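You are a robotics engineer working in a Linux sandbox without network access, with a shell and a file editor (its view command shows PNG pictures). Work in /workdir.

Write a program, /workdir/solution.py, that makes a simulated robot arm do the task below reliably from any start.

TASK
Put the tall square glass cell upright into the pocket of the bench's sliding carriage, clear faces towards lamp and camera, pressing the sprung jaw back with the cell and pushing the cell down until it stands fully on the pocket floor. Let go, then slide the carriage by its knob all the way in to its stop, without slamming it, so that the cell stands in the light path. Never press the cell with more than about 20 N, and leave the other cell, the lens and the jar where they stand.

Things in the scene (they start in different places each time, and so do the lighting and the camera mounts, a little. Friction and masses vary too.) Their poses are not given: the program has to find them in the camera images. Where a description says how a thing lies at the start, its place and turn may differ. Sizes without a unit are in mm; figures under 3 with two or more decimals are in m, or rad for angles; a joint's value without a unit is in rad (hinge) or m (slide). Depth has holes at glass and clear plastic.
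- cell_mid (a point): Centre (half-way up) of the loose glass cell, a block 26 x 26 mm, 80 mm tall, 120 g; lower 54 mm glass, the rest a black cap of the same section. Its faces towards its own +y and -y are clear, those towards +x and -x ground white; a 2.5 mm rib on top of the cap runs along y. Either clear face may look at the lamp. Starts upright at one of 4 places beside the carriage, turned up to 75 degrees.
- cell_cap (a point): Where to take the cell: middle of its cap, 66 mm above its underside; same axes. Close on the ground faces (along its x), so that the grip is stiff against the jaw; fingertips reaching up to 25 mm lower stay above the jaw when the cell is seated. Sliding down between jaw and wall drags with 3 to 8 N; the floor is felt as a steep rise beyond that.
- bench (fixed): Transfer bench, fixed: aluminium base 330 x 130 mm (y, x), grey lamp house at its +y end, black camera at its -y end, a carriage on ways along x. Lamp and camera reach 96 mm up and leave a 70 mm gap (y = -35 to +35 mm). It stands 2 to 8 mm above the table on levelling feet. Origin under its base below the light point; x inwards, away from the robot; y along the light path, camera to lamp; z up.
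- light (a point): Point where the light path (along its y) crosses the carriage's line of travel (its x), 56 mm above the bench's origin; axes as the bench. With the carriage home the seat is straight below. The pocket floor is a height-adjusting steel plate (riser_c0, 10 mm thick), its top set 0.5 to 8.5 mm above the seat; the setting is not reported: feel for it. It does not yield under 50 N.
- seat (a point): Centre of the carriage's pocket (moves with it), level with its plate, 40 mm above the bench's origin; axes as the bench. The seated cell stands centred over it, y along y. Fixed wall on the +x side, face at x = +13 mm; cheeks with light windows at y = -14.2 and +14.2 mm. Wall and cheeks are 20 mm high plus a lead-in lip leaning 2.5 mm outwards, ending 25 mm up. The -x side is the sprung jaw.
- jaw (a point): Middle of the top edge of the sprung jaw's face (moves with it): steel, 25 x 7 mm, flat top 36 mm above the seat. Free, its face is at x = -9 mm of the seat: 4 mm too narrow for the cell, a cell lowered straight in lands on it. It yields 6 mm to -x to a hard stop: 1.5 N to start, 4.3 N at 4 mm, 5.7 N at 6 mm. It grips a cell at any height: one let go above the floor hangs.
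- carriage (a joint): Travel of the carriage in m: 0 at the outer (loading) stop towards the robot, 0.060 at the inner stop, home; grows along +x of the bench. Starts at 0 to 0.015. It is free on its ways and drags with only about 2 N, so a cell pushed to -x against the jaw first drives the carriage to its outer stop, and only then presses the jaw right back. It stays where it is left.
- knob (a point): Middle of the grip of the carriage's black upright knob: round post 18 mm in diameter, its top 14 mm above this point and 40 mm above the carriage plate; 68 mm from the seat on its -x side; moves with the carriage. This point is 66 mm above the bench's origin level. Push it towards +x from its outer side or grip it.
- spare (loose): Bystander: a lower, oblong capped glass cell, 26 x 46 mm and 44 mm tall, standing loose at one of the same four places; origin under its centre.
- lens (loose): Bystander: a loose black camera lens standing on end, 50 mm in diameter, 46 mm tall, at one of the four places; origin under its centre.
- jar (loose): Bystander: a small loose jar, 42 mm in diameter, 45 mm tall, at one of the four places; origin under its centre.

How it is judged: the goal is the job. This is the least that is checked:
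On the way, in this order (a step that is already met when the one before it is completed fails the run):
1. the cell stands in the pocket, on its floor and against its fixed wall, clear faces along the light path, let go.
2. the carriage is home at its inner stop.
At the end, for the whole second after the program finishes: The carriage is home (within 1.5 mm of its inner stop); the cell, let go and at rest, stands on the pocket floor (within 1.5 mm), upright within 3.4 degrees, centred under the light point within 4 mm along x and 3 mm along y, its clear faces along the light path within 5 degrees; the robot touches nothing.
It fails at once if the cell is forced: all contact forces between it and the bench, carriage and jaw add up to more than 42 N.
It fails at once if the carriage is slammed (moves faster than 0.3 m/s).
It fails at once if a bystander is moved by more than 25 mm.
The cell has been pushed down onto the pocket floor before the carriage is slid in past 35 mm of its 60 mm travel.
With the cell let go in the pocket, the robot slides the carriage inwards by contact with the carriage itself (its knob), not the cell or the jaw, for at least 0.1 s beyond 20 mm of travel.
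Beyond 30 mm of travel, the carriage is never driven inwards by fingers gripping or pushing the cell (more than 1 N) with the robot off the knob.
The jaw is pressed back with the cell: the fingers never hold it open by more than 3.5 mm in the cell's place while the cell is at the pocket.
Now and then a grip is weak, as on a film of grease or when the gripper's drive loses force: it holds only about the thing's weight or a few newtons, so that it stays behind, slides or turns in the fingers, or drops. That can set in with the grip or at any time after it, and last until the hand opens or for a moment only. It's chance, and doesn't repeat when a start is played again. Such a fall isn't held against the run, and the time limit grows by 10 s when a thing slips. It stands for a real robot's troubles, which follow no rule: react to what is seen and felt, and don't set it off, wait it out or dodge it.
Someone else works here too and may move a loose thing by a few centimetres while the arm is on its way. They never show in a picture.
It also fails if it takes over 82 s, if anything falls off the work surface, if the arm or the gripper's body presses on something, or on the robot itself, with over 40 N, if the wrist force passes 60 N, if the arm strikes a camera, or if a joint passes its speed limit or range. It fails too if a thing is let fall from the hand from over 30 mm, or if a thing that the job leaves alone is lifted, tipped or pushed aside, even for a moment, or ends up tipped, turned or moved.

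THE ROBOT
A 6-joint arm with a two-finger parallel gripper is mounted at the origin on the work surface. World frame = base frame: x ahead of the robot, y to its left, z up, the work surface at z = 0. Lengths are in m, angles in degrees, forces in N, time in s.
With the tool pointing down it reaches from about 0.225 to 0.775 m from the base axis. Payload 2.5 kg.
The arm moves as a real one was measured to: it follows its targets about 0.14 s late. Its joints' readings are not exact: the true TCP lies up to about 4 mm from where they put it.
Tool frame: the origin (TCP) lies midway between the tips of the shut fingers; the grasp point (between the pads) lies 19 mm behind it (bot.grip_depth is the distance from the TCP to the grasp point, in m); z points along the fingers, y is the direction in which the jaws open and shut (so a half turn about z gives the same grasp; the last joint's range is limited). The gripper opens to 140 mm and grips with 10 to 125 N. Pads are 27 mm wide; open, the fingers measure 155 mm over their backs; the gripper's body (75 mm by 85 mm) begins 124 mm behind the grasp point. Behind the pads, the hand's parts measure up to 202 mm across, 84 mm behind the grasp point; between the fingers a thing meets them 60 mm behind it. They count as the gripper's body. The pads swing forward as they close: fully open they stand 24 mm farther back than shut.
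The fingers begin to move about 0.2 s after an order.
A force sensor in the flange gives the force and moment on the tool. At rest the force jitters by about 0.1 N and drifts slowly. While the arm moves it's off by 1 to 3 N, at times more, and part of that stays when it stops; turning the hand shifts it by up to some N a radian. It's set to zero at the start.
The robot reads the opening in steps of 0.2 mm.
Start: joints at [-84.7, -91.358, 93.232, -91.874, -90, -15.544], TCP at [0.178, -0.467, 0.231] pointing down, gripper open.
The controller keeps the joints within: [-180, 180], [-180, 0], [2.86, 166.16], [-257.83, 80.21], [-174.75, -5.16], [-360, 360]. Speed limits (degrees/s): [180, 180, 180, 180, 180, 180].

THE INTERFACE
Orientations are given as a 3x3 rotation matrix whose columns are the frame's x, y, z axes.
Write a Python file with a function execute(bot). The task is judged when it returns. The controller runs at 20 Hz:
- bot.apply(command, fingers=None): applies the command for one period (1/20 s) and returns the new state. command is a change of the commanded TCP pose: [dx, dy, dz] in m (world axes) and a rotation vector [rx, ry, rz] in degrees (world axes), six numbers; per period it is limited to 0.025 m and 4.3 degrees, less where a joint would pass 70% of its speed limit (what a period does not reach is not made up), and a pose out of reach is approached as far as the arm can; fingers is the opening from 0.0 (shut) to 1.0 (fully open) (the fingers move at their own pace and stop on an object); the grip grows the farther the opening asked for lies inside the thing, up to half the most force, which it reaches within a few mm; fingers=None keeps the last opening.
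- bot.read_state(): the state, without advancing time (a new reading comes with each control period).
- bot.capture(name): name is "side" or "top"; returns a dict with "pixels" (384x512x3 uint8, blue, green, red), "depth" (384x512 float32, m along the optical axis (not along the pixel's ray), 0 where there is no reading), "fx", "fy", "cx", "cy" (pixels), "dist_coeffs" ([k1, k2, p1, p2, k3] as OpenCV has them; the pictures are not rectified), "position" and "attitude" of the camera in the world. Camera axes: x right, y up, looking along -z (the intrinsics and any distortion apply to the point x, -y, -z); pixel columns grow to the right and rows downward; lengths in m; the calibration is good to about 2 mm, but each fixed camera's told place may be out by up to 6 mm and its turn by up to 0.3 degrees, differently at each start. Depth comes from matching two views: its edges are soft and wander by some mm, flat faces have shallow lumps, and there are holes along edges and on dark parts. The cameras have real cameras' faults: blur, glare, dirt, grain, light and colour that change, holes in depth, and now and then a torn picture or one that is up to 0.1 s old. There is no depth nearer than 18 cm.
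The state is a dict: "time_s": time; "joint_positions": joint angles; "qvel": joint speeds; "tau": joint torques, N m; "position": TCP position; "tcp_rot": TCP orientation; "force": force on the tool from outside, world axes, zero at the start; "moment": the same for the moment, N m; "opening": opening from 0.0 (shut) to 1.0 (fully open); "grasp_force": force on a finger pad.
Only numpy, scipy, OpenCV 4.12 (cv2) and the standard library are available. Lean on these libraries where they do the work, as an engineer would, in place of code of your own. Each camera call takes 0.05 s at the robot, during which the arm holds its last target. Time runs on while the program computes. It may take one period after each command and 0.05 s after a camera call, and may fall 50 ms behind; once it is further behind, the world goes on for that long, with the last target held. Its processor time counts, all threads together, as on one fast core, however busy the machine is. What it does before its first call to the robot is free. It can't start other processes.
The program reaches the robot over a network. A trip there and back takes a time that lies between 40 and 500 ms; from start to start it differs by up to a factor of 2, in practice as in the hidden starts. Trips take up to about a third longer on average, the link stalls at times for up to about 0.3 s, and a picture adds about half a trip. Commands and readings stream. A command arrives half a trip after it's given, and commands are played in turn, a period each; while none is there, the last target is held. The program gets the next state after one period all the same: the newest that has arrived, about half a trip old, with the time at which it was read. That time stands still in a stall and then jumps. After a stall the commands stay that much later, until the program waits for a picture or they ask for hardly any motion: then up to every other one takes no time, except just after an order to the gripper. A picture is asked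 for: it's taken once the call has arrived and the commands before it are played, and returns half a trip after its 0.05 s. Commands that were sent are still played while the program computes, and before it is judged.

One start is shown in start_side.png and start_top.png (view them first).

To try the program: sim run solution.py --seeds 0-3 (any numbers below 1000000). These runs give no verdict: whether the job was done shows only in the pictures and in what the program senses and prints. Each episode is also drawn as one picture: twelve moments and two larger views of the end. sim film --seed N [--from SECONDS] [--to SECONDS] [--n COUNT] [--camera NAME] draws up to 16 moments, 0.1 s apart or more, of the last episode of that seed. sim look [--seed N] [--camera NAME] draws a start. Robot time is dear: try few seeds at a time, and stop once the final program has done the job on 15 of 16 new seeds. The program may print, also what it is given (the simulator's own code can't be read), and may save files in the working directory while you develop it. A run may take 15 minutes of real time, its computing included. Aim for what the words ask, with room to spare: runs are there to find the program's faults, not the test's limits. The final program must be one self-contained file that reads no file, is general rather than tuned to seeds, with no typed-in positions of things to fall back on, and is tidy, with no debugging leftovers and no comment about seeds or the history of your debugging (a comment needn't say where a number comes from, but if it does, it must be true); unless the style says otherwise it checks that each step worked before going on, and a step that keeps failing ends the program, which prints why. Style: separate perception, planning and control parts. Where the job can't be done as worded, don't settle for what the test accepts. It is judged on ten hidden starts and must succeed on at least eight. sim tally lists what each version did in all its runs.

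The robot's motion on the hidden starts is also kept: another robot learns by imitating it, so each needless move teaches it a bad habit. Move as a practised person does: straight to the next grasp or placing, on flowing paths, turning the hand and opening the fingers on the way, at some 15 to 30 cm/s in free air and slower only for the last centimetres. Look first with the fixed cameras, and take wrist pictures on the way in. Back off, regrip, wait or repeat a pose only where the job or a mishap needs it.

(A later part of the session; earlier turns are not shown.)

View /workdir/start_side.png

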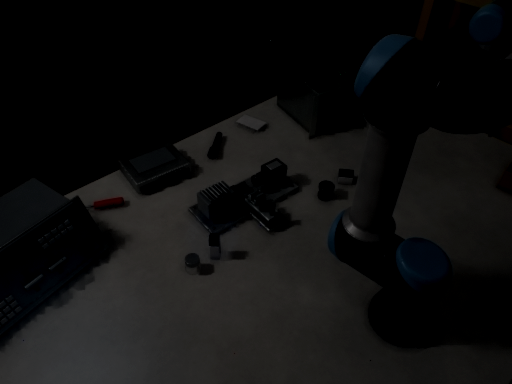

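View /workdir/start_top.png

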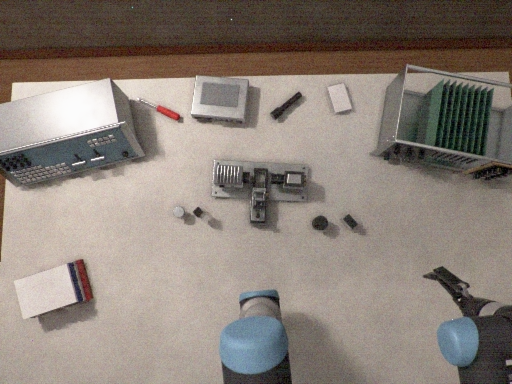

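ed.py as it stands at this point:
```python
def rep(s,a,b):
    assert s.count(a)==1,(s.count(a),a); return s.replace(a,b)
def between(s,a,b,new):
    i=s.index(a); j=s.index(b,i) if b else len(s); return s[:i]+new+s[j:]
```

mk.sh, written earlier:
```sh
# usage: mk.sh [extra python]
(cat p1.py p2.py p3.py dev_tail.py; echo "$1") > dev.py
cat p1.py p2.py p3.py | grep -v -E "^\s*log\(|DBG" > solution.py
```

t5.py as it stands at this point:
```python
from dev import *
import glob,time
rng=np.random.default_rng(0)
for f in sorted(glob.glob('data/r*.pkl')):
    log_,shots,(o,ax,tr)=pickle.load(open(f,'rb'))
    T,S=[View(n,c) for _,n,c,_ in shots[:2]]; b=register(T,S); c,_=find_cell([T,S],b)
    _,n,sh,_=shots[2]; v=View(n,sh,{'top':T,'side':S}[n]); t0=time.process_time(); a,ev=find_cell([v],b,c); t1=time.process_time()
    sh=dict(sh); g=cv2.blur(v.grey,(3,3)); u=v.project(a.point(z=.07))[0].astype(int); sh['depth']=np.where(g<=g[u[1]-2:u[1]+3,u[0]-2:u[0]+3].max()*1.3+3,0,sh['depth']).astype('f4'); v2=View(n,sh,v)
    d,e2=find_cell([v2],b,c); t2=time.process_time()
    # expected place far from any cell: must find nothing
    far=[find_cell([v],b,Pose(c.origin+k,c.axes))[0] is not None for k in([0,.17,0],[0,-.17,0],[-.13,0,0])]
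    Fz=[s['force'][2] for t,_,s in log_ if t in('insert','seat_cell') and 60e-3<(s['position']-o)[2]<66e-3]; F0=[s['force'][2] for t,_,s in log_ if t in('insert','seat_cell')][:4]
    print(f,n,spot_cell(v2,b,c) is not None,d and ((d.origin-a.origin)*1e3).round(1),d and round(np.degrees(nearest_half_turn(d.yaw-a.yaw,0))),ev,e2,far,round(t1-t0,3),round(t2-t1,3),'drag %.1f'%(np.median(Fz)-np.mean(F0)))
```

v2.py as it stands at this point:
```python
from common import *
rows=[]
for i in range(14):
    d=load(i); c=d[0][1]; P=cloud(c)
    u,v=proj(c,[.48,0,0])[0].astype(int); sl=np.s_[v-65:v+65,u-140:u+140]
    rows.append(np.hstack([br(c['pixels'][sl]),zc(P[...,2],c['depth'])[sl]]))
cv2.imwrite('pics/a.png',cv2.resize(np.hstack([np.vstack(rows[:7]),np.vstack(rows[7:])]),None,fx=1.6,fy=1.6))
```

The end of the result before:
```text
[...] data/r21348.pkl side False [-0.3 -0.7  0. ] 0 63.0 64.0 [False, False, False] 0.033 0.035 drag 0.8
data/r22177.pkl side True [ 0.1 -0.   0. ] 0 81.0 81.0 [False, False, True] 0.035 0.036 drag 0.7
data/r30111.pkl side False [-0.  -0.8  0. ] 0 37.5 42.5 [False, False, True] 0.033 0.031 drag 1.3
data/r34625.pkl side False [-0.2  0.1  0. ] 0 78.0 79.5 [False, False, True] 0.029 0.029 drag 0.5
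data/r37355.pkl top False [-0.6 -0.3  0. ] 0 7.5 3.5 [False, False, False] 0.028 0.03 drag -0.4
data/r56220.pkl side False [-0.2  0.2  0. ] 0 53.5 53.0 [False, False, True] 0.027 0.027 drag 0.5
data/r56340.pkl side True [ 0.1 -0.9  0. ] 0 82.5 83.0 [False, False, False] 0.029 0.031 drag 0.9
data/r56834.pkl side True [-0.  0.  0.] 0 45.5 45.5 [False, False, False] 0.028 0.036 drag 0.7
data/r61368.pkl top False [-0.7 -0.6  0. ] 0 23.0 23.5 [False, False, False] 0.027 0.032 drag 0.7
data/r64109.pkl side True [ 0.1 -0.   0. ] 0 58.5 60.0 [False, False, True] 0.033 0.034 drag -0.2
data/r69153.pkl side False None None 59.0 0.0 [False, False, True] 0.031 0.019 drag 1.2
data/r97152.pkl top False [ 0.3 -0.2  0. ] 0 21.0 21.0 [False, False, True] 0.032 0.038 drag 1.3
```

```bash
cd /workdir; sed -i 's/far=\[find_cell(\[v\],b,Pose(c.origin+k,c.axes))\[0\] is not None for k in(/far=[(lambda z:z and round(1e3*np.linalg.norm(z.origin-a.origin)))(find_cell([v],b,Pose(c.origin+k,c.axes))[0]) for k in(/' t5.py; OMP_NUM_THREADS=1 python3 t5.py | cut -c1-100; sed -n '/-- control/,$p' solution.py; awk 'length>120' solution.py
```

```text
data/r03128.pkl side False [-0.8  0.4  0. ] 0 42.5 43.5 [None, None, 0] 0.034 0.034 drag -0.3
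data/r21348.pkl side False [-0.3 -0.7  0. ] 0 63.0 64.0 [None, None, None] 0.03 0.027 drag 0.8
data/r22177.pkl side True [ 0.1 -0.   0. ] 0 81.0 81.0 [None, None, 0] 0.033 0.031 drag 0.7
data/r30111.pkl side False [-0.  -0.8  0. ] 0 37.5 42.5 [None, None, 1] 0.03 0.033 drag 1.3
data/r34625.pkl side False [-0.2  0.1  0. ] 0 78.0 79.5 [None, None, 0] 0.035 0.035 drag 0.5
data/r37355.pkl top False [-0.6 -0.3  0. ] 0 7.5 3.5 [None, None, None] 0.032 0.032 drag -0.4
data/r56220.pkl side False [-0.2  0.2  0. ] 0 53.5 53.0 [None, None, 0] 0.049 0.046 drag 0.5
data/r56340.pkl side True [ 0.1 -0.9  0. ] 0 82.5 83.0 [None, None, None] 0.029 0.033 drag 0.9
data/r56834.pkl side True [-0.  0.  0.] 0 45.5 45.5 [None, None, None] 0.032 0.031 drag 0.7
data/r61368.pkl top False [-0.7 -0.6  0. ] 0 23.0 23.5 [None, None, None] 0.027 0.028 drag 0.7
data/r64109.pkl side True [ 0.1 -0.   0. ] 0 58.5 60.0 [None, None, 0] 0.027 0.033 drag -0.2
data/r69153.pkl side False None None 59.0 0.0 [None, None, 1] 0.029 0.021 drag 1.2
data/r97152.pkl top False [ 0.3 -0.2  0. ] 0 21.0 21.0 [None, None, 0] 0.029 0.028 drag 1.3
# --------------------------------------------------------------------------------- control

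FULL_OPENING, OPEN, RELEASED, GRIPPING = 140 * MM, 64 * MM, 44 * MM, 14 * MM
WRIST_LEVER = 0.338         # from the point that moments are reported about to the fingertips


class Arm:
    """Streams target poses to the robot, and keeps its latest readings."""

    def __init__(self, bot):
        self.bot = bot
        self.state = bot.read_state()
        self.target = Pose(np.array(self.state["position"]), np.array(self.state["tcp_rot"]))
        self.recent = [self.state] * 10
        self.fresh = True
        self.stride = np.zeros(3)
        self.fingers = None
        self.tare()

    @property
    def position(self):
        return np.array(self.state["position"])

    @property
    def opening(self):
        return self.state["opening"] * FULL_OPENING

    @property
    def holding(self):
        """With the fingers ordered to grip: whether the cell keeps them apart."""
        return self.opening > GRIPPING + 5 * MM

    @property
    def firm(self):
        """Whether the fingers grip the cell hard, by two flat faces."""
        return self.holding and self.opening < CELL_WIDTH + 2 * MM and self.state["grasp_force"] > 20

    @property
    def yaw(self):
        return heading(self.target.axes[:, 1])

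    def tare(self):
        """Take the present force and moment for zero."""
        self.zero = {key: np.mean([s[key] for s in self.recent[-2:]], axis=0) for key in ("force", "moment")}

    def load(self, below_tips=0.0):
        """Force on the hand or on what it holds, acting that far below the fingertips.

        The level part is taken from the moment, which is far steadier than the force reading."""
        moment = self.state["moment"] - self.zero["moment"]
        level = np.cross(UP, moment) / (WRIST_LEVER + below_tips)
        return level + UP * (self.state["force"] - self.zero["force"])[2]

    def contact_offset(self, below_tips):
        """How far from the hand's axis, level, a steady upward force acts."""
        for _ in range(8):
            self.step()
        force, moment = (np.mean([s[key] for s in self.recent[-6:]], axis=0) - self.zero[key]
                         for key in ("force", "moment"))
        level = np.cross(UP, moment) - (WRIST_LEVER + below_tips) * force * [1, 1, 0]
        return level / max(force[2], 1.0)

    def set_fingers(self, opening):
        """The order goes out with the next step."""
        self.fingers = opening / FULL_OPENING

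    def step(self, target=None):
        target = target or self.target
        turn = Rotation.from_matrix(target.axes @ self.target.axes.T).as_rotvec(degrees=True)
        self.take_reading(self.bot.apply([*(target.origin - self.target.origin), *turn], self.fingers))
        self.stride, self.target = target.origin - self.target.origin, target

    def capture(self, camera):
        shot = self.bot.capture(camera)
        self.take_reading(self.bot.read_state())
        return shot

    def take_reading(self, state):
        self.fresh = state["time_s"] > self.state["time_s"]
        if self.fresh:
            self.recent = self.recent[1:] + [state]
        self.state = state

    def shift(self, offset):
        self.step(Pose(self.target.origin + offset, self.target.axes))

    def wait_until(self, condition, seconds):
        for _ in range(round(seconds / PERIOD)):
            if condition():
                return True
            self.step()
        return condition()

    def settle(self, tolerance):
        self.wait_until(lambda: np.linalg.norm(self.position - self.target.origin) < tolerance, 0.6)

    def come_to_rest(self):
        """In free air: wait until the arm is still, then take its pose for the target (the controller
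        drops what it cannot do of a command) and its force readings for zero."""
        self.settle(0.5 * MM)
        self.step()
        if self.wait_until(lambda: self.fresh and np.linalg.norm(
                self.position - self.recent[-2]["position"]) < 0.15 * MM, 1.5):
            self.target = Pose(self.position, np.array(self.state["tcp_rot"]))
        self.tare()

    def move(self, waypoints, axes=None, watch=None, brake=True, **options):
        """Follow a path; brake and return False as soon as watch() is true."""
        path = plan_path(self.target, waypoints, self.target.axes if axes is None else axes, **options)
        for pose in path:
            self.step(pose)
            if watch and watch():
                for share in (0.7, 0.6, 0.4) * brake:
                    self.shift(share * self.stride)
                return False
        return True

    def feel(self, direction, free, goal, speed, stop_force, lead, below_tips=0.0, steer=None, watch=None):
        """Advance along a direction until the resistance reaches stop_force (True), or the target
        passes the goal or watch() is true (False). Nothing hard is expected before the point `free`.

        The arm gives about 1 mm for 10 N, so from there on the target is kept at most `lead` ahead
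        of the last reading. That bounds the force, however late the reading is."""
        def resisted():
            return -self.load(below_tips) @ direction > stop_force

        for _ in range(round(12 / PERIOD)):
            target, reached = self.target.origin @ direction, self.position @ direction
            early = reached < free @ direction - 2 * MM
            if resisted() and not (early and self.wait_until(lambda: not resisted(), 0.25)):
                return True
            if target > goal @ direction or (watch and watch()):
                return False
            if not self.fresh:
                self.step()
                continue
            room = max(free @ direction, reached) + lead - target
            stuck = reached - self.recent[-4]["position"] @ direction < 0.25 * MM
            pace = self.stride @ direction + 0.5 * ACCELERATION * PERIOD ** 2
            advance = np.clip(min(0.8 * room, 0.35 * room + 0.2 * MM, pace), 0.05 * MM * stuck, speed * PERIOD)
            self.shift(direction * advance + (steer(self.load(below_tips)) if steer else 0))
        raise Failure("the arm makes no headway")

    def grip(self):
        """Close the fingers gently on the cell. Returns whether the grip is firm."""
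        for opening in np.arange(self.opening - 8 * MM, CELL_WIDTH - 2 * MM, -5 * MM):
            self.set_fingers(opening)
            self.step()
        self.set_fingers(GRIPPING)
        self.wait_until(lambda: self.state["grasp_force"] > 40 or not self.holding, 1.5)
        return self.firm

    def release(self, opening):
        self.set_fingers(opening)
        if not self.wait_until(lambda: self.opening > min(opening - 2 * MM, CELL_WIDTH + 8 * MM), 1.5):
            raise Failure("the fingers do not open")


# --------------------------------------------------------------------------------- the job

GRIP_HEIGHT = 49 * MM       # of the fingertips above the held cell's underside
JAW_FORCE = 4.8             # presses the jaw back by about 4.7 of its 6 mm
FLOOR_FORCE = 10.0          # more than jaw and wall can drag
PRESS_LEAD = 1.45 * MM      # keeps the push on the cell to about 15 N
KNOB_TOUCH = 84 * MM        # from the seat to the shut fingertips when they touch the knob


class Job:
    def __init__(self, bot):
        self.arm = Arm(bot)
        self.parking = self.arm.target
        self.views = {}
        self.bench = self.first_top = self.pick_place = None

    def run(self):
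        cell = self.survey()
        for _ in range(5):
            try:
                self.grasp(self.approach(cell) if cell else self.approach(self.search(), just_found=True))
                self.carry()
                seat = self.seat_cell()
                return self.slide_home(seat)
            except Mishap as mishap:
                print("Fetching the cell again:", mishap)
                cell = mishap.cell
        raise Failure("the cell could not be seated in five attempts")

    @property
    def carry_height(self):
        """Height of the fingertips at which the held cell clears the bench's lamp."""
        return self.bench.pose.origin[2] + 0.109 + GRIP_HEIGHT

    def look(self, name):
        self.views[name] = View(name, self.arm.capture(name), self.views.get(name))
        return self.views[name]

    def survey(self):
        """Find bench and cell before the arm moves."""
        for _ in range(4):
            self.views = {}
            views = [self.look("top"), self.look("side")]
            self.bench = register(*views)
            cell = self.bench and find_cell(views, self.bench)[0]
            if cell:
                self.first_top, self.pick_place = views[0], cell
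                return cell
        raise Failure("cannot find the bench and the cell")

    def search(self):
        """Take the arm out of the cameras' way and find a cell that was lost."""
        arm = self.arm
        arm.release(OPEN)
        above = np.r_[arm.target.origin[:2], max(arm.target.origin[2], 0.19)]
        arm.move([Waypoint(above, blend=0.03), Waypoint(self.parking.origin)], self.parking.axes, turn_span=(0.2, 1))
        arm.settle(3 * MM)
        for _ in range(3):
            top, side = self.look("top"), self.look("side")
            travel = fit_bench(top, Bench(self.bench.pose, 7 * MM)).travel
            self.bench = Bench(self.bench.pose, max(travel, 0.0))
            standing = find_cell([top, side], self.bench)[0]
            if standing:
                return standing
            lying = find_lying_cell(top, self.first_top)
            if lying:
                return self.stand_up(lying, obstacles(top, lying))
            placed, seen = fit_placed_cell(side, self.bench.seat, self.bench)
            if seen:
                return placed
        raise Failure("the cell is neither on the open work surface nor upright at the pocket")

    def stand_up(self, lying, things):
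        """Take a toppled cell and stand it where it was picked up. Returns its new pose."""
        arm = self.arm
        plan = plan_standing_up(lying, self.pick_place.origin, things, arm.yaw)
        if plan is None:
            raise Failure("the cell has toppled where the hand has no room to stand it up")
        take, put = plan
        slowly = {"turn_rate": np.radians(35)}
        arm.set_fingers(RELEASED + 8 * MM)
        arm.move([Waypoint(take.origin + 0.16 * UP)], hand_axes(heading(take.axes[:, 1])))
        arm.move([Waypoint(take.point(z=-0.05), blend=0.02), Waypoint(take.origin, 0.06)], take.axes,
                 turn_span=(0, 0.6), **slowly)
        if not arm.grip():
            arm.release(RELEASED + 8 * MM)
            arm.move([Waypoint(take.origin + 0.15 * UP)], hand_axes(arm.yaw), turn_span=(0.3, 1), **slowly)
            raise Mishap("the fingers have no firm hold of it")
        arm.move([Waypoint(take.origin + 0.15 * UP, blend=0.04), Waypoint(put.origin + 0.12 * UP)],
                 hand_axes(heading(put.axes[:, 1])), turn_span=(0.3, 1), **slowly)
        arm.move([Waypoint(put.origin + 0.02 * UP)], put.axes, turn_span=(0, 0.8), **slowly)
        self.set_down(0.02)
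        arm.move([Waypoint(put.point(z=-0.02) + 0.05 * UP, 0.1, blend=0.02), Waypoint(put.point(z=-0.04) + 0.09 * UP)],
                 hand_axes(arm.yaw), turn_span=(0.4, 1), **slowly)
        return Pose(self.pick_place.origin, rot_z(heading(put.axes @ take.axes.T @ lying.axes[:, 0])))

    def approach(self, cell, just_found=False):
        """Go to the cell and look once more, as it may have been moved. Returns the pose to grasp."""
        arm = self.arm
        if cell.origin[2] > 0.02:
            return cell
        yaw = nearest_half_turn(cell.yaw, (arm.yaw + self.bench.pose.yaw) / 2)
        lookout, camera = plan_last_look(arm.target.origin, cell, yaw, self.views.values())
        arm.set_fingers(OPEN)
        rise = [Waypoint(np.r_[arm.target.origin[:2], lookout[2]], blend=0.02)] * int(arm.target.origin[2] < 0.11)
        arm.move(rise + [Waypoint(lookout)], hand_axes(yaw), end_speed=0.05)
        for name in (camera, "top", "side"):
            seen, evidence = find_cell([self.look(name)], self.bench, cell)
            if seen:
                break
        else:
            if not just_found:
                raise Mishap("it is no longer in sight")
            seen = cell
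        turn = nearest_half_turn(seen.yaw - cell.yaw, 0)
        if evidence < 12:
            turn = nearest_half_turn(2 * turn, 0) / 2
        if np.linalg.norm(seen.origin - cell.origin) > 5 * MM or abs(turn) > np.radians(12):
            cell = Pose(seen.origin, rot_z(cell.yaw + turn))
        self.pick_place = cell
        return cell

    def grasp(self, cell):
        arm = self.arm
        arm.set_fingers(OPEN)
        arm.tare()
        path = [Waypoint(cell.point(z=0.115), blend=0.025), Waypoint(cell.point(z=GRIP_HEIGHT), 0.15)]
        if not arm.move(path, hand_axes(nearest_half_turn(cell.yaw, arm.yaw)), watch=lambda: arm.load()[2] > 10,
                        turn_span=(0, 0.5), brake=False):
            arm.move([Waypoint(cell.point(z=0.12))])
            raise Mishap("a finger came down on something", self.pick_place)
        if not arm.grip():
            arm.release(OPEN)
            raise Mishap("the fingers have no firm hold of it", cell)

    def carry(self):
        """Lift the cell clear of lamp, camera and knob, and bring it over the pocket."""
        arm, seat = self.arm, self.bench.seat
        start = arm.target.origin
        hover = seat.point(12 * MM, 0, GRIP_HEIGHT + 55 * MM)

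        def near_start():
            return np.linalg.norm((arm.position - start)[:2]) < 0.03

        path = [Waypoint(np.r_[start[:2], self.carry_height], blend=0.04),
                Waypoint(np.r_[hover[:2], self.carry_height], blend=0.025), Waypoint(hover, 0.12)]
        if not arm.move(path, hand_axes(nearest_half_turn(seat.yaw, arm.yaw)), turn_span=(0.2, 0.85),
                        watch=lambda: not (arm.firm if near_start() else arm.holding)):
            if not arm.holding:
                raise Mishap("it slipped from the fingers", self.pick_place if near_start() else None)
            self.withdraw("the grip went slack")

    def held_offset(self):
        """Where the held cell is, in the seat's axes, from where the hand's pose puts it."""
        arm = self.arm
        arm.settle(1.5 * MM)
        for _ in range(3):
            view = self.look("side")
            arm.come_to_rest()
            if not arm.firm:
                self.withdraw("the grip went slack")
            expected = Pose(arm.position - GRIP_HEIGHT * UP, self.bench.pose.axes)
            cell, seen = fit_held_cell(view, expected, self.bench)
            x, y, z = expected.local(cell.origin)
            if seen and np.hypot(x, y) < 0.016:
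                if ground_face_evidence(view, cell) < -20:
                    self.pick_place = Pose(self.pick_place.origin, rot_z(np.pi / 2) @ self.pick_place.axes)
                    self.withdraw("it is held by its clear faces")
                return np.array([x, 0.85 * y, np.interp(z, [-0.04, -0.01, -0.004], [-0.039, -0.008, 0])])
        print("The held cell cannot be made out; going by touch.")
        return np.array([-5 * MM, 0, 0])

    def seat_cell(self):
        """Put the cell into the pocket, let go and check it. Returns the seat's pose as felt."""
        arm = self.arm
        offset = self.held_offset()
        floor = self.insert(offset)
        self.bench = Bench(self.bench.pose, 0.0)
        seat = Pose(np.r_[arm.position[:2], self.bench.seat.origin[2]], self.bench.pose.axes)
        arm.release(RELEASED)
        sure = floor is not None and floor < 12 * MM and offset[2] > -6 * MM
        lookout = seat.point(-KNOB_TOUCH - 14 * MM, 0, 0.093)

        def shut_once_clear():
            if seat.local(arm.target.origin)[0] < -0.02:
                arm.set_fingers(0)

        clear = max(arm.target.origin[2] + 0.048, lookout[2] + 0.01) + (0 if sure else 0.025)
        arm.move([Waypoint(np.r_[seat.origin[:2], clear], blend=0.012), Waypoint(lookout + (0 if sure else 0.025) * UP)],
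                 watch=shut_once_clear, end_speed=0.05)
        for _ in range(3):
            cell, seen = fit_placed_cell(self.look("side"), self.bench.seat, self.bench)
            x, y, z = self.bench.seat.local(cell.origin)
            if seen:
                break
        else:
            if sure:
                return seat
            raise Mishap("it is not in the pocket")
        if z > 21 * MM:
            raise Mishap("it stands on the pocket's rim", Pose(cell.origin, seat.axes))
        if not sure or z > floor + 6 * MM or abs(y) > 6 * MM:
            self.press_down(seat, z)
        return seat

    def insert(self, offset):
        """Press the jaw back with the cell and push the cell down. Returns the height above the seat
        at which the floor was felt, or None if the cell slid in the fingers instead."""
        arm, seat = self.arm, self.bench.seat
        inward, across, _ = seat.axes.T
        outer, between = -self.bench.travel, 31.5 * MM      # between the lip's height and the jaw's

        def hand_at(x, z):
            return seat.point(*([x, 0, z + GRIP_HEIGHT] - offset))

        def steer(load):
            sideways = load @ across
            return (inward * np.clip(0.04 * (load @ inward - JAW_FORCE), -0.1, 0.1)
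                    + across * 0.04 * (sideways - np.clip(sideways, -0.5, 0.5))) * MM

        def sink(free, goal):
            return arm.feel(-UP, hand_at(0, free), hand_at(0, goal), 0.03, FLOOR_FORCE, PRESS_LEAD, GRIP_HEIGHT, steer)

        def height():
            return (arm.position - hand_at(0, 0))[2]

        if offset[2] < -1 * MM:
            # The cell has slid down by an uncertain amount, so it might come down on the lip.
            if arm.feel(-UP, hand_at(0, between + 6 * MM), hand_at(0, between), 0.05, 4.0, PRESS_LEAD):
                offset = offset - UP * (height() - 25 * MM)
                arm.move([Waypoint(arm.target.origin + 7 * MM * UP, 0.05)])
        arm.move([Waypoint(hand_at(12 * MM, between), 0.08, blend=4 * MM), Waypoint(hand_at(6 * MM, between), 0.04)],
                 end_speed=0.04)
        if not arm.feel(-inward, hand_at(outer + 3 * MM, 0), hand_at(outer - 15 * MM, 0), 0.04, JAW_FORCE - 0.6,
                        2.2 * MM, GRIP_HEIGHT, watch=lambda: not arm.holding or arm.opening > CELL_WIDTH + 2 * MM):
            arm.move([Waypoint(hand_at(6 * MM, between), 0.08)])
            self.withdraw("the jaw did not yield to it")
        side = 0
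        for sidestep in (3 * MM, -6 * MM, 9 * MM, -12 * MM, None):
            if not sink(27 * MM, 18.5 * MM):
                break
            if sidestep is None:
                self.withdraw("it does not go in between the cheeks")
            side = side or -np.sign(arm.contact_offset(GRIP_HEIGHT) @ across)
            lifted = np.r_[arm.target.origin[:2], arm.position[2] + 1.5 * MM]
            arm.move([Waypoint(lifted, 0.03, blend=1 * MM), Waypoint(lifted + side * sidestep * across, 0.02)])
            arm.settle(1 * MM)
        felt = sink(10.5 * MM, -4.5 * MM)
        return height() if felt else None

    def withdraw(self, reason):
        """Take the cell back to where it was picked up, to start afresh from there."""
        arm = self.arm
        here, place = arm.target.origin, self.pick_place.point(z=GRIP_HEIGHT)
        path = [Waypoint(place + 0.035 * UP)]
        if np.linalg.norm((here - place)[:2]) > 0.06:
            path = [Waypoint(np.r_[here[:2], self.carry_height], 0.1, blend=0.01),
                    Waypoint(np.r_[place[:2], self.carry_height], blend=0.03)] + path
        arm.move(path, hand_axes(nearest_half_turn(self.pick_place.yaw, arm.yaw)), turn_span=(0.2, 0.8),
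                 watch=lambda: not arm.holding)
        if not arm.holding:
            raise Mishap("it slipped from the fingers")
        self.set_down(0.035)
        raise Mishap(reason, self.pick_place)

    def set_down(self, gap):
        """Lower the held cell, about `gap` above the work surface, until it stands, and let go."""
        arm = self.arm
        arm.come_to_rest()
        start = arm.target.origin
        arm.feel(-UP, start - 0.5 * gap * UP, start - (gap + 0.012) * UP, 0.04, 4.0, 1.1 * MM)
        arm.release(OPEN)

    def press_down(self, seat, height):
        """After a slip: press on the cap with the shut fingertips, which needs no grip, until the floor is felt."""
        arm = self.arm
        start = arm.target.origin
        top = seat.point(z=CELL_HEIGHT + height)
        clear = top[2] + 0.02
        arm.move([Waypoint(np.r_[start[:2], clear], blend=0.02), Waypoint(np.r_[top[:2], clear], blend=0.008),
                  Waypoint(top + 0.012 * UP, 0.05)])
        arm.come_to_rest()
        felt = arm.feel(-UP, top + 7 * MM * UP, seat.point(z=CELL_HEIGHT - 6 * MM), 0.03, FLOOR_FORCE, PRESS_LEAD)
        floor = seat.local(arm.position)[2] - CELL_HEIGHT
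        arm.move([Waypoint(arm.target.origin + 0.015 * UP, blend=0.008), Waypoint(start)], end_speed=0.05)
        if not felt:
            raise Mishap("it is not in the pocket")
        if floor > 14 * MM:
            raise Mishap("it is stuck above the floor", Pose(self.bench.seat.point(z=floor), seat.axes))

    def slide_home(self, seat):
        """Push the knob with the shut fingers until the stop is felt where it should be."""
        arm, inward = self.arm, seat.axes[:, 0]

        def hand_at(travel):
            return seat.point(travel - KNOB_TOUCH, 0, 24 * MM)

        if not arm.wait_until(lambda: arm.opening < 0.025, 1.0):
            raise Failure("the fingers do not shut")
        arm.tare()
        arm.move([Waypoint(hand_at(-14 * MM), 0.15, blend=8 * MM), Waypoint(hand_at(2 * MM), 0.05)], end_speed=0.05)
        felt = arm.feel(inward, hand_at(TRAVEL - 2 * MM), hand_at(TRAVEL + 8 * MM), 0.09, 6.5, 1.3 * MM)
        short = (hand_at(TRAVEL) - arm.position) @ inward
        away = arm.target.origin - 12 * MM * inward
        arm.move([Waypoint(away, 0.1, blend=8 * MM), Waypoint(away - 0.01 * inward + 0.06 * UP)])
        if not felt or short > 2.5 * MM:
            raise Failure("the carriage's inner stop was not felt where it should be")
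        print(f"Done: the cell is seated and the carriage met its stop after {(TRAVEL - short) / MM:.1f} mm.")


def execute(bot):
    try:
        Job(bot).run()
    except Failure as failure:
        print("Stopped:", failure)
    bend = np.linalg.norm(np.diff(np.diff(points, axis=0) / steps[:, None], axis=0), axis=1) / (steps[1:] + steps[:-1]) * 2
        arm.move([Waypoint(np.r_[seat.origin[:2], clear], blend=0.012), Waypoint(lookout + (0 if sure else 0.025) * UP)],
```

```bash
cd /workdir; python3 - <<'E'
from ed import *
s=open('p3.py').read()
s=rep(s,"""        self.wait_until(lambda: self.state["grasp_force"] > 40 or not self.holding, 1.5)
""","""
        def stopped():
            return self.opening < CELL_WIDTH + 2 * MM and self.recent[-4]["opening"] - self.state["opening"] < 0.003

        self.wait_until(lambda: self.state["grasp_force"] > 40 or not self.holding or stopped(), 1.5)
""")
s=between(s,"    def seat_cell(self):","    def insert(",'''    def seat_cell(self):
        """Put the cell into the pocket, let go and check it. Returns the seat's pose as felt."""
        offset = self.held_offset()
        offset = offset + DBG.get('bias',0)
        floor = self.insert(offset)
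        log('seated',floor)
        self.bench = Bench(self.bench.pose, 0.0)
        seat = Pose(np.r_[self.arm.position[:2], self.bench.seat.origin[2]], self.bench.pose.axes)
        slipped = floor is None or floor > 12 * MM or offset[2] < -6 * MM
        self.let_go(seat, 25 * MM if slipped else 0.0)
        self.check_seated(seat, slipped)
        return seat

    def let_go(self, seat, headroom):
        """Release the cell and go out over the knob, shutting the fingers on the way."""
        arm = self.arm

        def shut_once_clear():
            if seat.local(arm.target.origin)[0] < -0.02:
                arm.set_fingers(0)

        arm.release(RELEASED)
        arm.move([Waypoint(seat.point(z=0.104 + headroom), blend=0.012),
                  Waypoint(seat.point(-KNOB_TOUCH - 14 * MM, 0, 0.093 + headroom))],
                 watch=shut_once_clear, end_speed=0.05)

    def check_seated(self, seat, slipped):
        """Look at the cell in the pocket, and press it down if it may not be standing flat on the floor."""
        for _ in range(3):
            cell, seen = fit_placed_cell(self.look("side"), self.bench.seat, self.bench)
            log('placed',self.bench.seat.local(cell.origin)*1e3,seen)
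            if seen:
                break
        else:
            if slipped:
                raise Mishap("it is not in the pocket")
            print("The seated cell cannot be made out; trusting the floor that was felt.")
            return
        _, sideways, height = self.bench.seat.local(cell.origin)
        if height > 21 * MM:
            raise Mishap("it stands on the pocket's rim", Pose(cell.origin, seat.axes))
        if slipped or height > 15 * MM or abs(sideways) > 6 * MM:
            print("The cell has slipped; pressing it down with the fingertips.")
            self.press_down(seat, height)

''')
s=rep(s,"""                seat = self.seat_cell()
                return self.slide_home(seat)
""","""                self.slide_home(self.seat_cell())
                return
""")
s=rep(s,"""            side = side or""","""            print("The cell has come down on a cheek's lip; stepping aside.")
            side = side or""")
s=rep(s,"""        rise = [Waypoint(np.r_[arm.target.origin[:2], lookout[2]], blend=0.02)] * int(arm.target.origin[2] < 0.11)
        arm.move(rise + [Waypoint(lookout)], hand_axes(yaw), end_speed=0.05)
""","""        if arm.target.origin[2] < 0.11:
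            arm.move([Waypoint(np.r_[arm.target.origin[:2], lookout[2]], blend=0.02), Waypoint(lookout)],
                     hand_axes(yaw), turn_span=(0.6, 1))
        else:
            arm.move([Waypoint(lookout)], hand_axes(yaw), end_speed=0.05)
""")
s=rep(s,"""                for share in (0.7, 0.6, 0.4) * brake:
""","""                for share in (0.7, 0.6, 0.4) if brake else ():
""")
s=rep(s,'''"""Follow a path; brake and return False as soon as watch() is true."""''','''"""Follow a path, calling watch() every period; break off and return False if it is true."""''')
s=rep(s,"""    def grasp(self, cell):
""","""    def grasp(self, cell):
        \"\"\"Come down over the cap and close on it across the ground faces.\"\"\"
""")
open('p3.py','w').write(s)
s=open('p2.py').read()
s=rep(s,"""    bend = np.linalg.norm(np.diff(np.diff(points, axis=0) / steps[:, None], axis=0), axis=1) / (steps[1:] + steps[:-1]) * 2
""","""    tangents = np.diff(points, axis=0) / steps[:, None]
    bend = 2 * np.linalg.norm(np.diff(tangents, axis=0), axis=1) / (steps[1:] + steps[:-1])
""")
open('p2.py','w').write(s)
E
sh mk.sh; awk 'length>120' solution.py; sim run solution.py --seeds 100-105
```

```text
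seed 100: ran (18.72 s)
  peaks (forces smoothed over 0.04 s; joint_speed as a share of its limit): {'wrist_N': 12.81, 'joint_speed': 0.28}
  printed:
    Done: the cell is seated and the carriage met its stop after 60.9 mm.
seed 101: ran (19.32 s, 0.06 s of it while the program computed)
  peaks (forces smoothed over 0.04 s; joint_speed as a share of its limit): {'wrist_N': 11.81, 'joint_speed': 0.49}
  printed:
    Done: the cell is seated and the carriage met its stop after 60.8 mm.
seed 102: ran (17.95 s, 0.11 s of it while the program computed)
  peaks (forces smoothed over 0.04 s; joint_speed as a share of its limit): {'wrist_N': 12.46, 'joint_speed': 0.5}; upsets: ['cell was moved 26 mm at 1.7 s']
  printed:
    Done: the cell is seated and the carriage met its stop after 60.6 mm.
seed 103: ran (19.06 s, 0.09 s of it while the program computed)
  peaks (forces smoothed over 0.04 s; joint_speed as a share of its limit): {'wrist_N': 12.11, 'joint_speed': 0.25}; upsets: ['cell was moved 18 mm at 1.6 s']
  printed:
    Done: the cell is seated and the carriage met its stop after 60.6 mm.
seed 104: ran (18.29 s, 0.17 s of it while the program computed)
  peaks (forces smoothed over 0.04 s; joint_speed as a share of its limit): {'wrist_N': 12.64, 'joint_speed': 0.33}
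  printed:
    Done: the cell is seated and the carriage met its stop after 60.8 mm.
seed 105: ran (18.91 s, 0.08 s of it while the program computed)
  peaks (forces smoothed over 0.04 s; joint_speed as a share of its limit): {'wrist_N': 11.85, 'joint_speed': 0.34}; upsets: ['cell was moved 29 mm at 1.3 s']
  printed:
    Done: the cell is seated and the carriage met its stop after 60.8 mm.
seed 100 drawn, picture: /workdir/pics/film_39_100.png
seed 101 drawn, picture: /workdir/pics/film_39_101.png
seed 102 drawn, picture: /workdir/pics/film_39_102.png
seed 103 drawn, picture: /workdir/pics/film_39_103.png
seed 104 drawn, picture: /workdir/pics/film_39_104.png
seed 105 drawn, picture: /workdir/pics/film_39_105.png
6 run
```

```bash
cd /workdir; sim run solution.py --seeds 106-110 | grep -v drawn;  sim run solution.py --seeds 111-115 | grep -v drawn; python3 - <<'E'
import cv2,glob,numpy as np
ims=[]
for k in range(100,116):
    im=cv2.imread(sorted(glob.glob(f'pics/film_*_{k}.png'))[-1])[675+130:675+310,600+130:600+370]
    im=cv2.resize((np.clip(im/np.percentile(im,99),0,1)**.7*255).astype('u1'),None,fx=2,fy=2,interpolation=cv2.INTER_CUBIC); cv2.putText(im,str(k),(5,25),0,.8,(0,0,255),2); ims.append(im)
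cv2.imwrite('pics/a.png',np.vstack([np.hstack(ims[k:k+4]) for k in range(0,16,4)]))
E
```

View /workdir/pics/a.png

```text
seed 106: ran (18.49 s, 0.07 s of it while the program computed)
  peaks (forces smoothed over 0.04 s; joint_speed as a share of its limit): {'wrist_N': 12.97, 'joint_speed': 0.47}
  printed:
    Done: the cell is seated and the carriage met its stop after 60.5 mm.
seed 107: ran (17.97 s, 0.13 s of it while the program computed)
  peaks (forces smoothed over 0.04 s; joint_speed as a share of its limit): {'wrist_N': 11.37, 'joint_speed': 0.49}
  printed:
    Done: the cell is seated and the carriage met its stop after 60.8 mm.
seed 108: ran (18.34 s, 0.09 s of it while the program computed)
  peaks (forces smoothed over 0.04 s; joint_speed as a share of its limit): {'wrist_N': 11.88, 'joint_speed': 0.29}; upsets: ['cell was moved 27 mm at 2.0 s']
  printed:
    Done: the cell is seated and the carriage met its stop after 60.9 mm.
seed 109: ran (26.74 s, 0.13 s of it while the program computed)
  peaks (forces smoothed over 0.04 s; joint_speed as a share of its limit): {'wrist_N': 13.58, 'joint_speed': 0.28}
  printed:
    The cell has slipped; pressing it down with the fingertips.
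    Done: the cell is seated and the carriage met its stop after 61.6 mm.
seed 110: ran (18.26 s, 0.05 s of it while the program computed)
  peaks (forces smoothed over 0.04 s; joint_speed as a share of its limit): {'wrist_N': 12.51, 'joint_speed': 0.3}
  printed:
    Done: the cell is seated and the carriage met its stop after 60.7 mm.
5 run
seed 111: ran (19.27 s, 0.22 s of it while the program computed)
  peaks (forces smoothed over 0.04 s; joint_speed as a share of its limit): {'wrist_N': 13.64, 'joint_speed': 0.51}
  printed:
    Done: the cell is seated and the carriage met its stop after 60.6 mm.
seed 112: stopped at 4.72 s: the force at the wrist passed 60 N (4.72 s, 0.12 s of it while the program computed)
  peaks (forces smoothed over 0.04 s; joint_speed as a share of its limit): {'wrist_N': 60.06, 'joint_speed': 0.18}
seed 113: ran (17.13 s)
  peaks (forces smoothed over 0.04 s; joint_speed as a share of its limit): {'wrist_N': 12.02, 'joint_speed': 0.24}
  printed:
    Done: the cell is seated and the carriage met its stop after 61.2 mm.
seed 114: ran (17.72 s, 0.1 s of it while the program computed)
  peaks (forces smoothed over 0.04 s; joint_speed as a share of its limit): {'wrist_N': 12.52, 'joint_speed': 0.52}
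  printed:
    Done: the cell is seated and the carriage met its stop after 60.4 mm.
seed 115: ran (18.67 s, 0.09 s of it while the program computed)
  peaks (forces smoothed over 0.04 s; joint_speed as a share of its limit): {'wrist_N': 11.61, 'joint_speed': 0.3}
  printed:
    Done: the cell is seated and the carriage met its stop after 60.6 mm.
5 run
```

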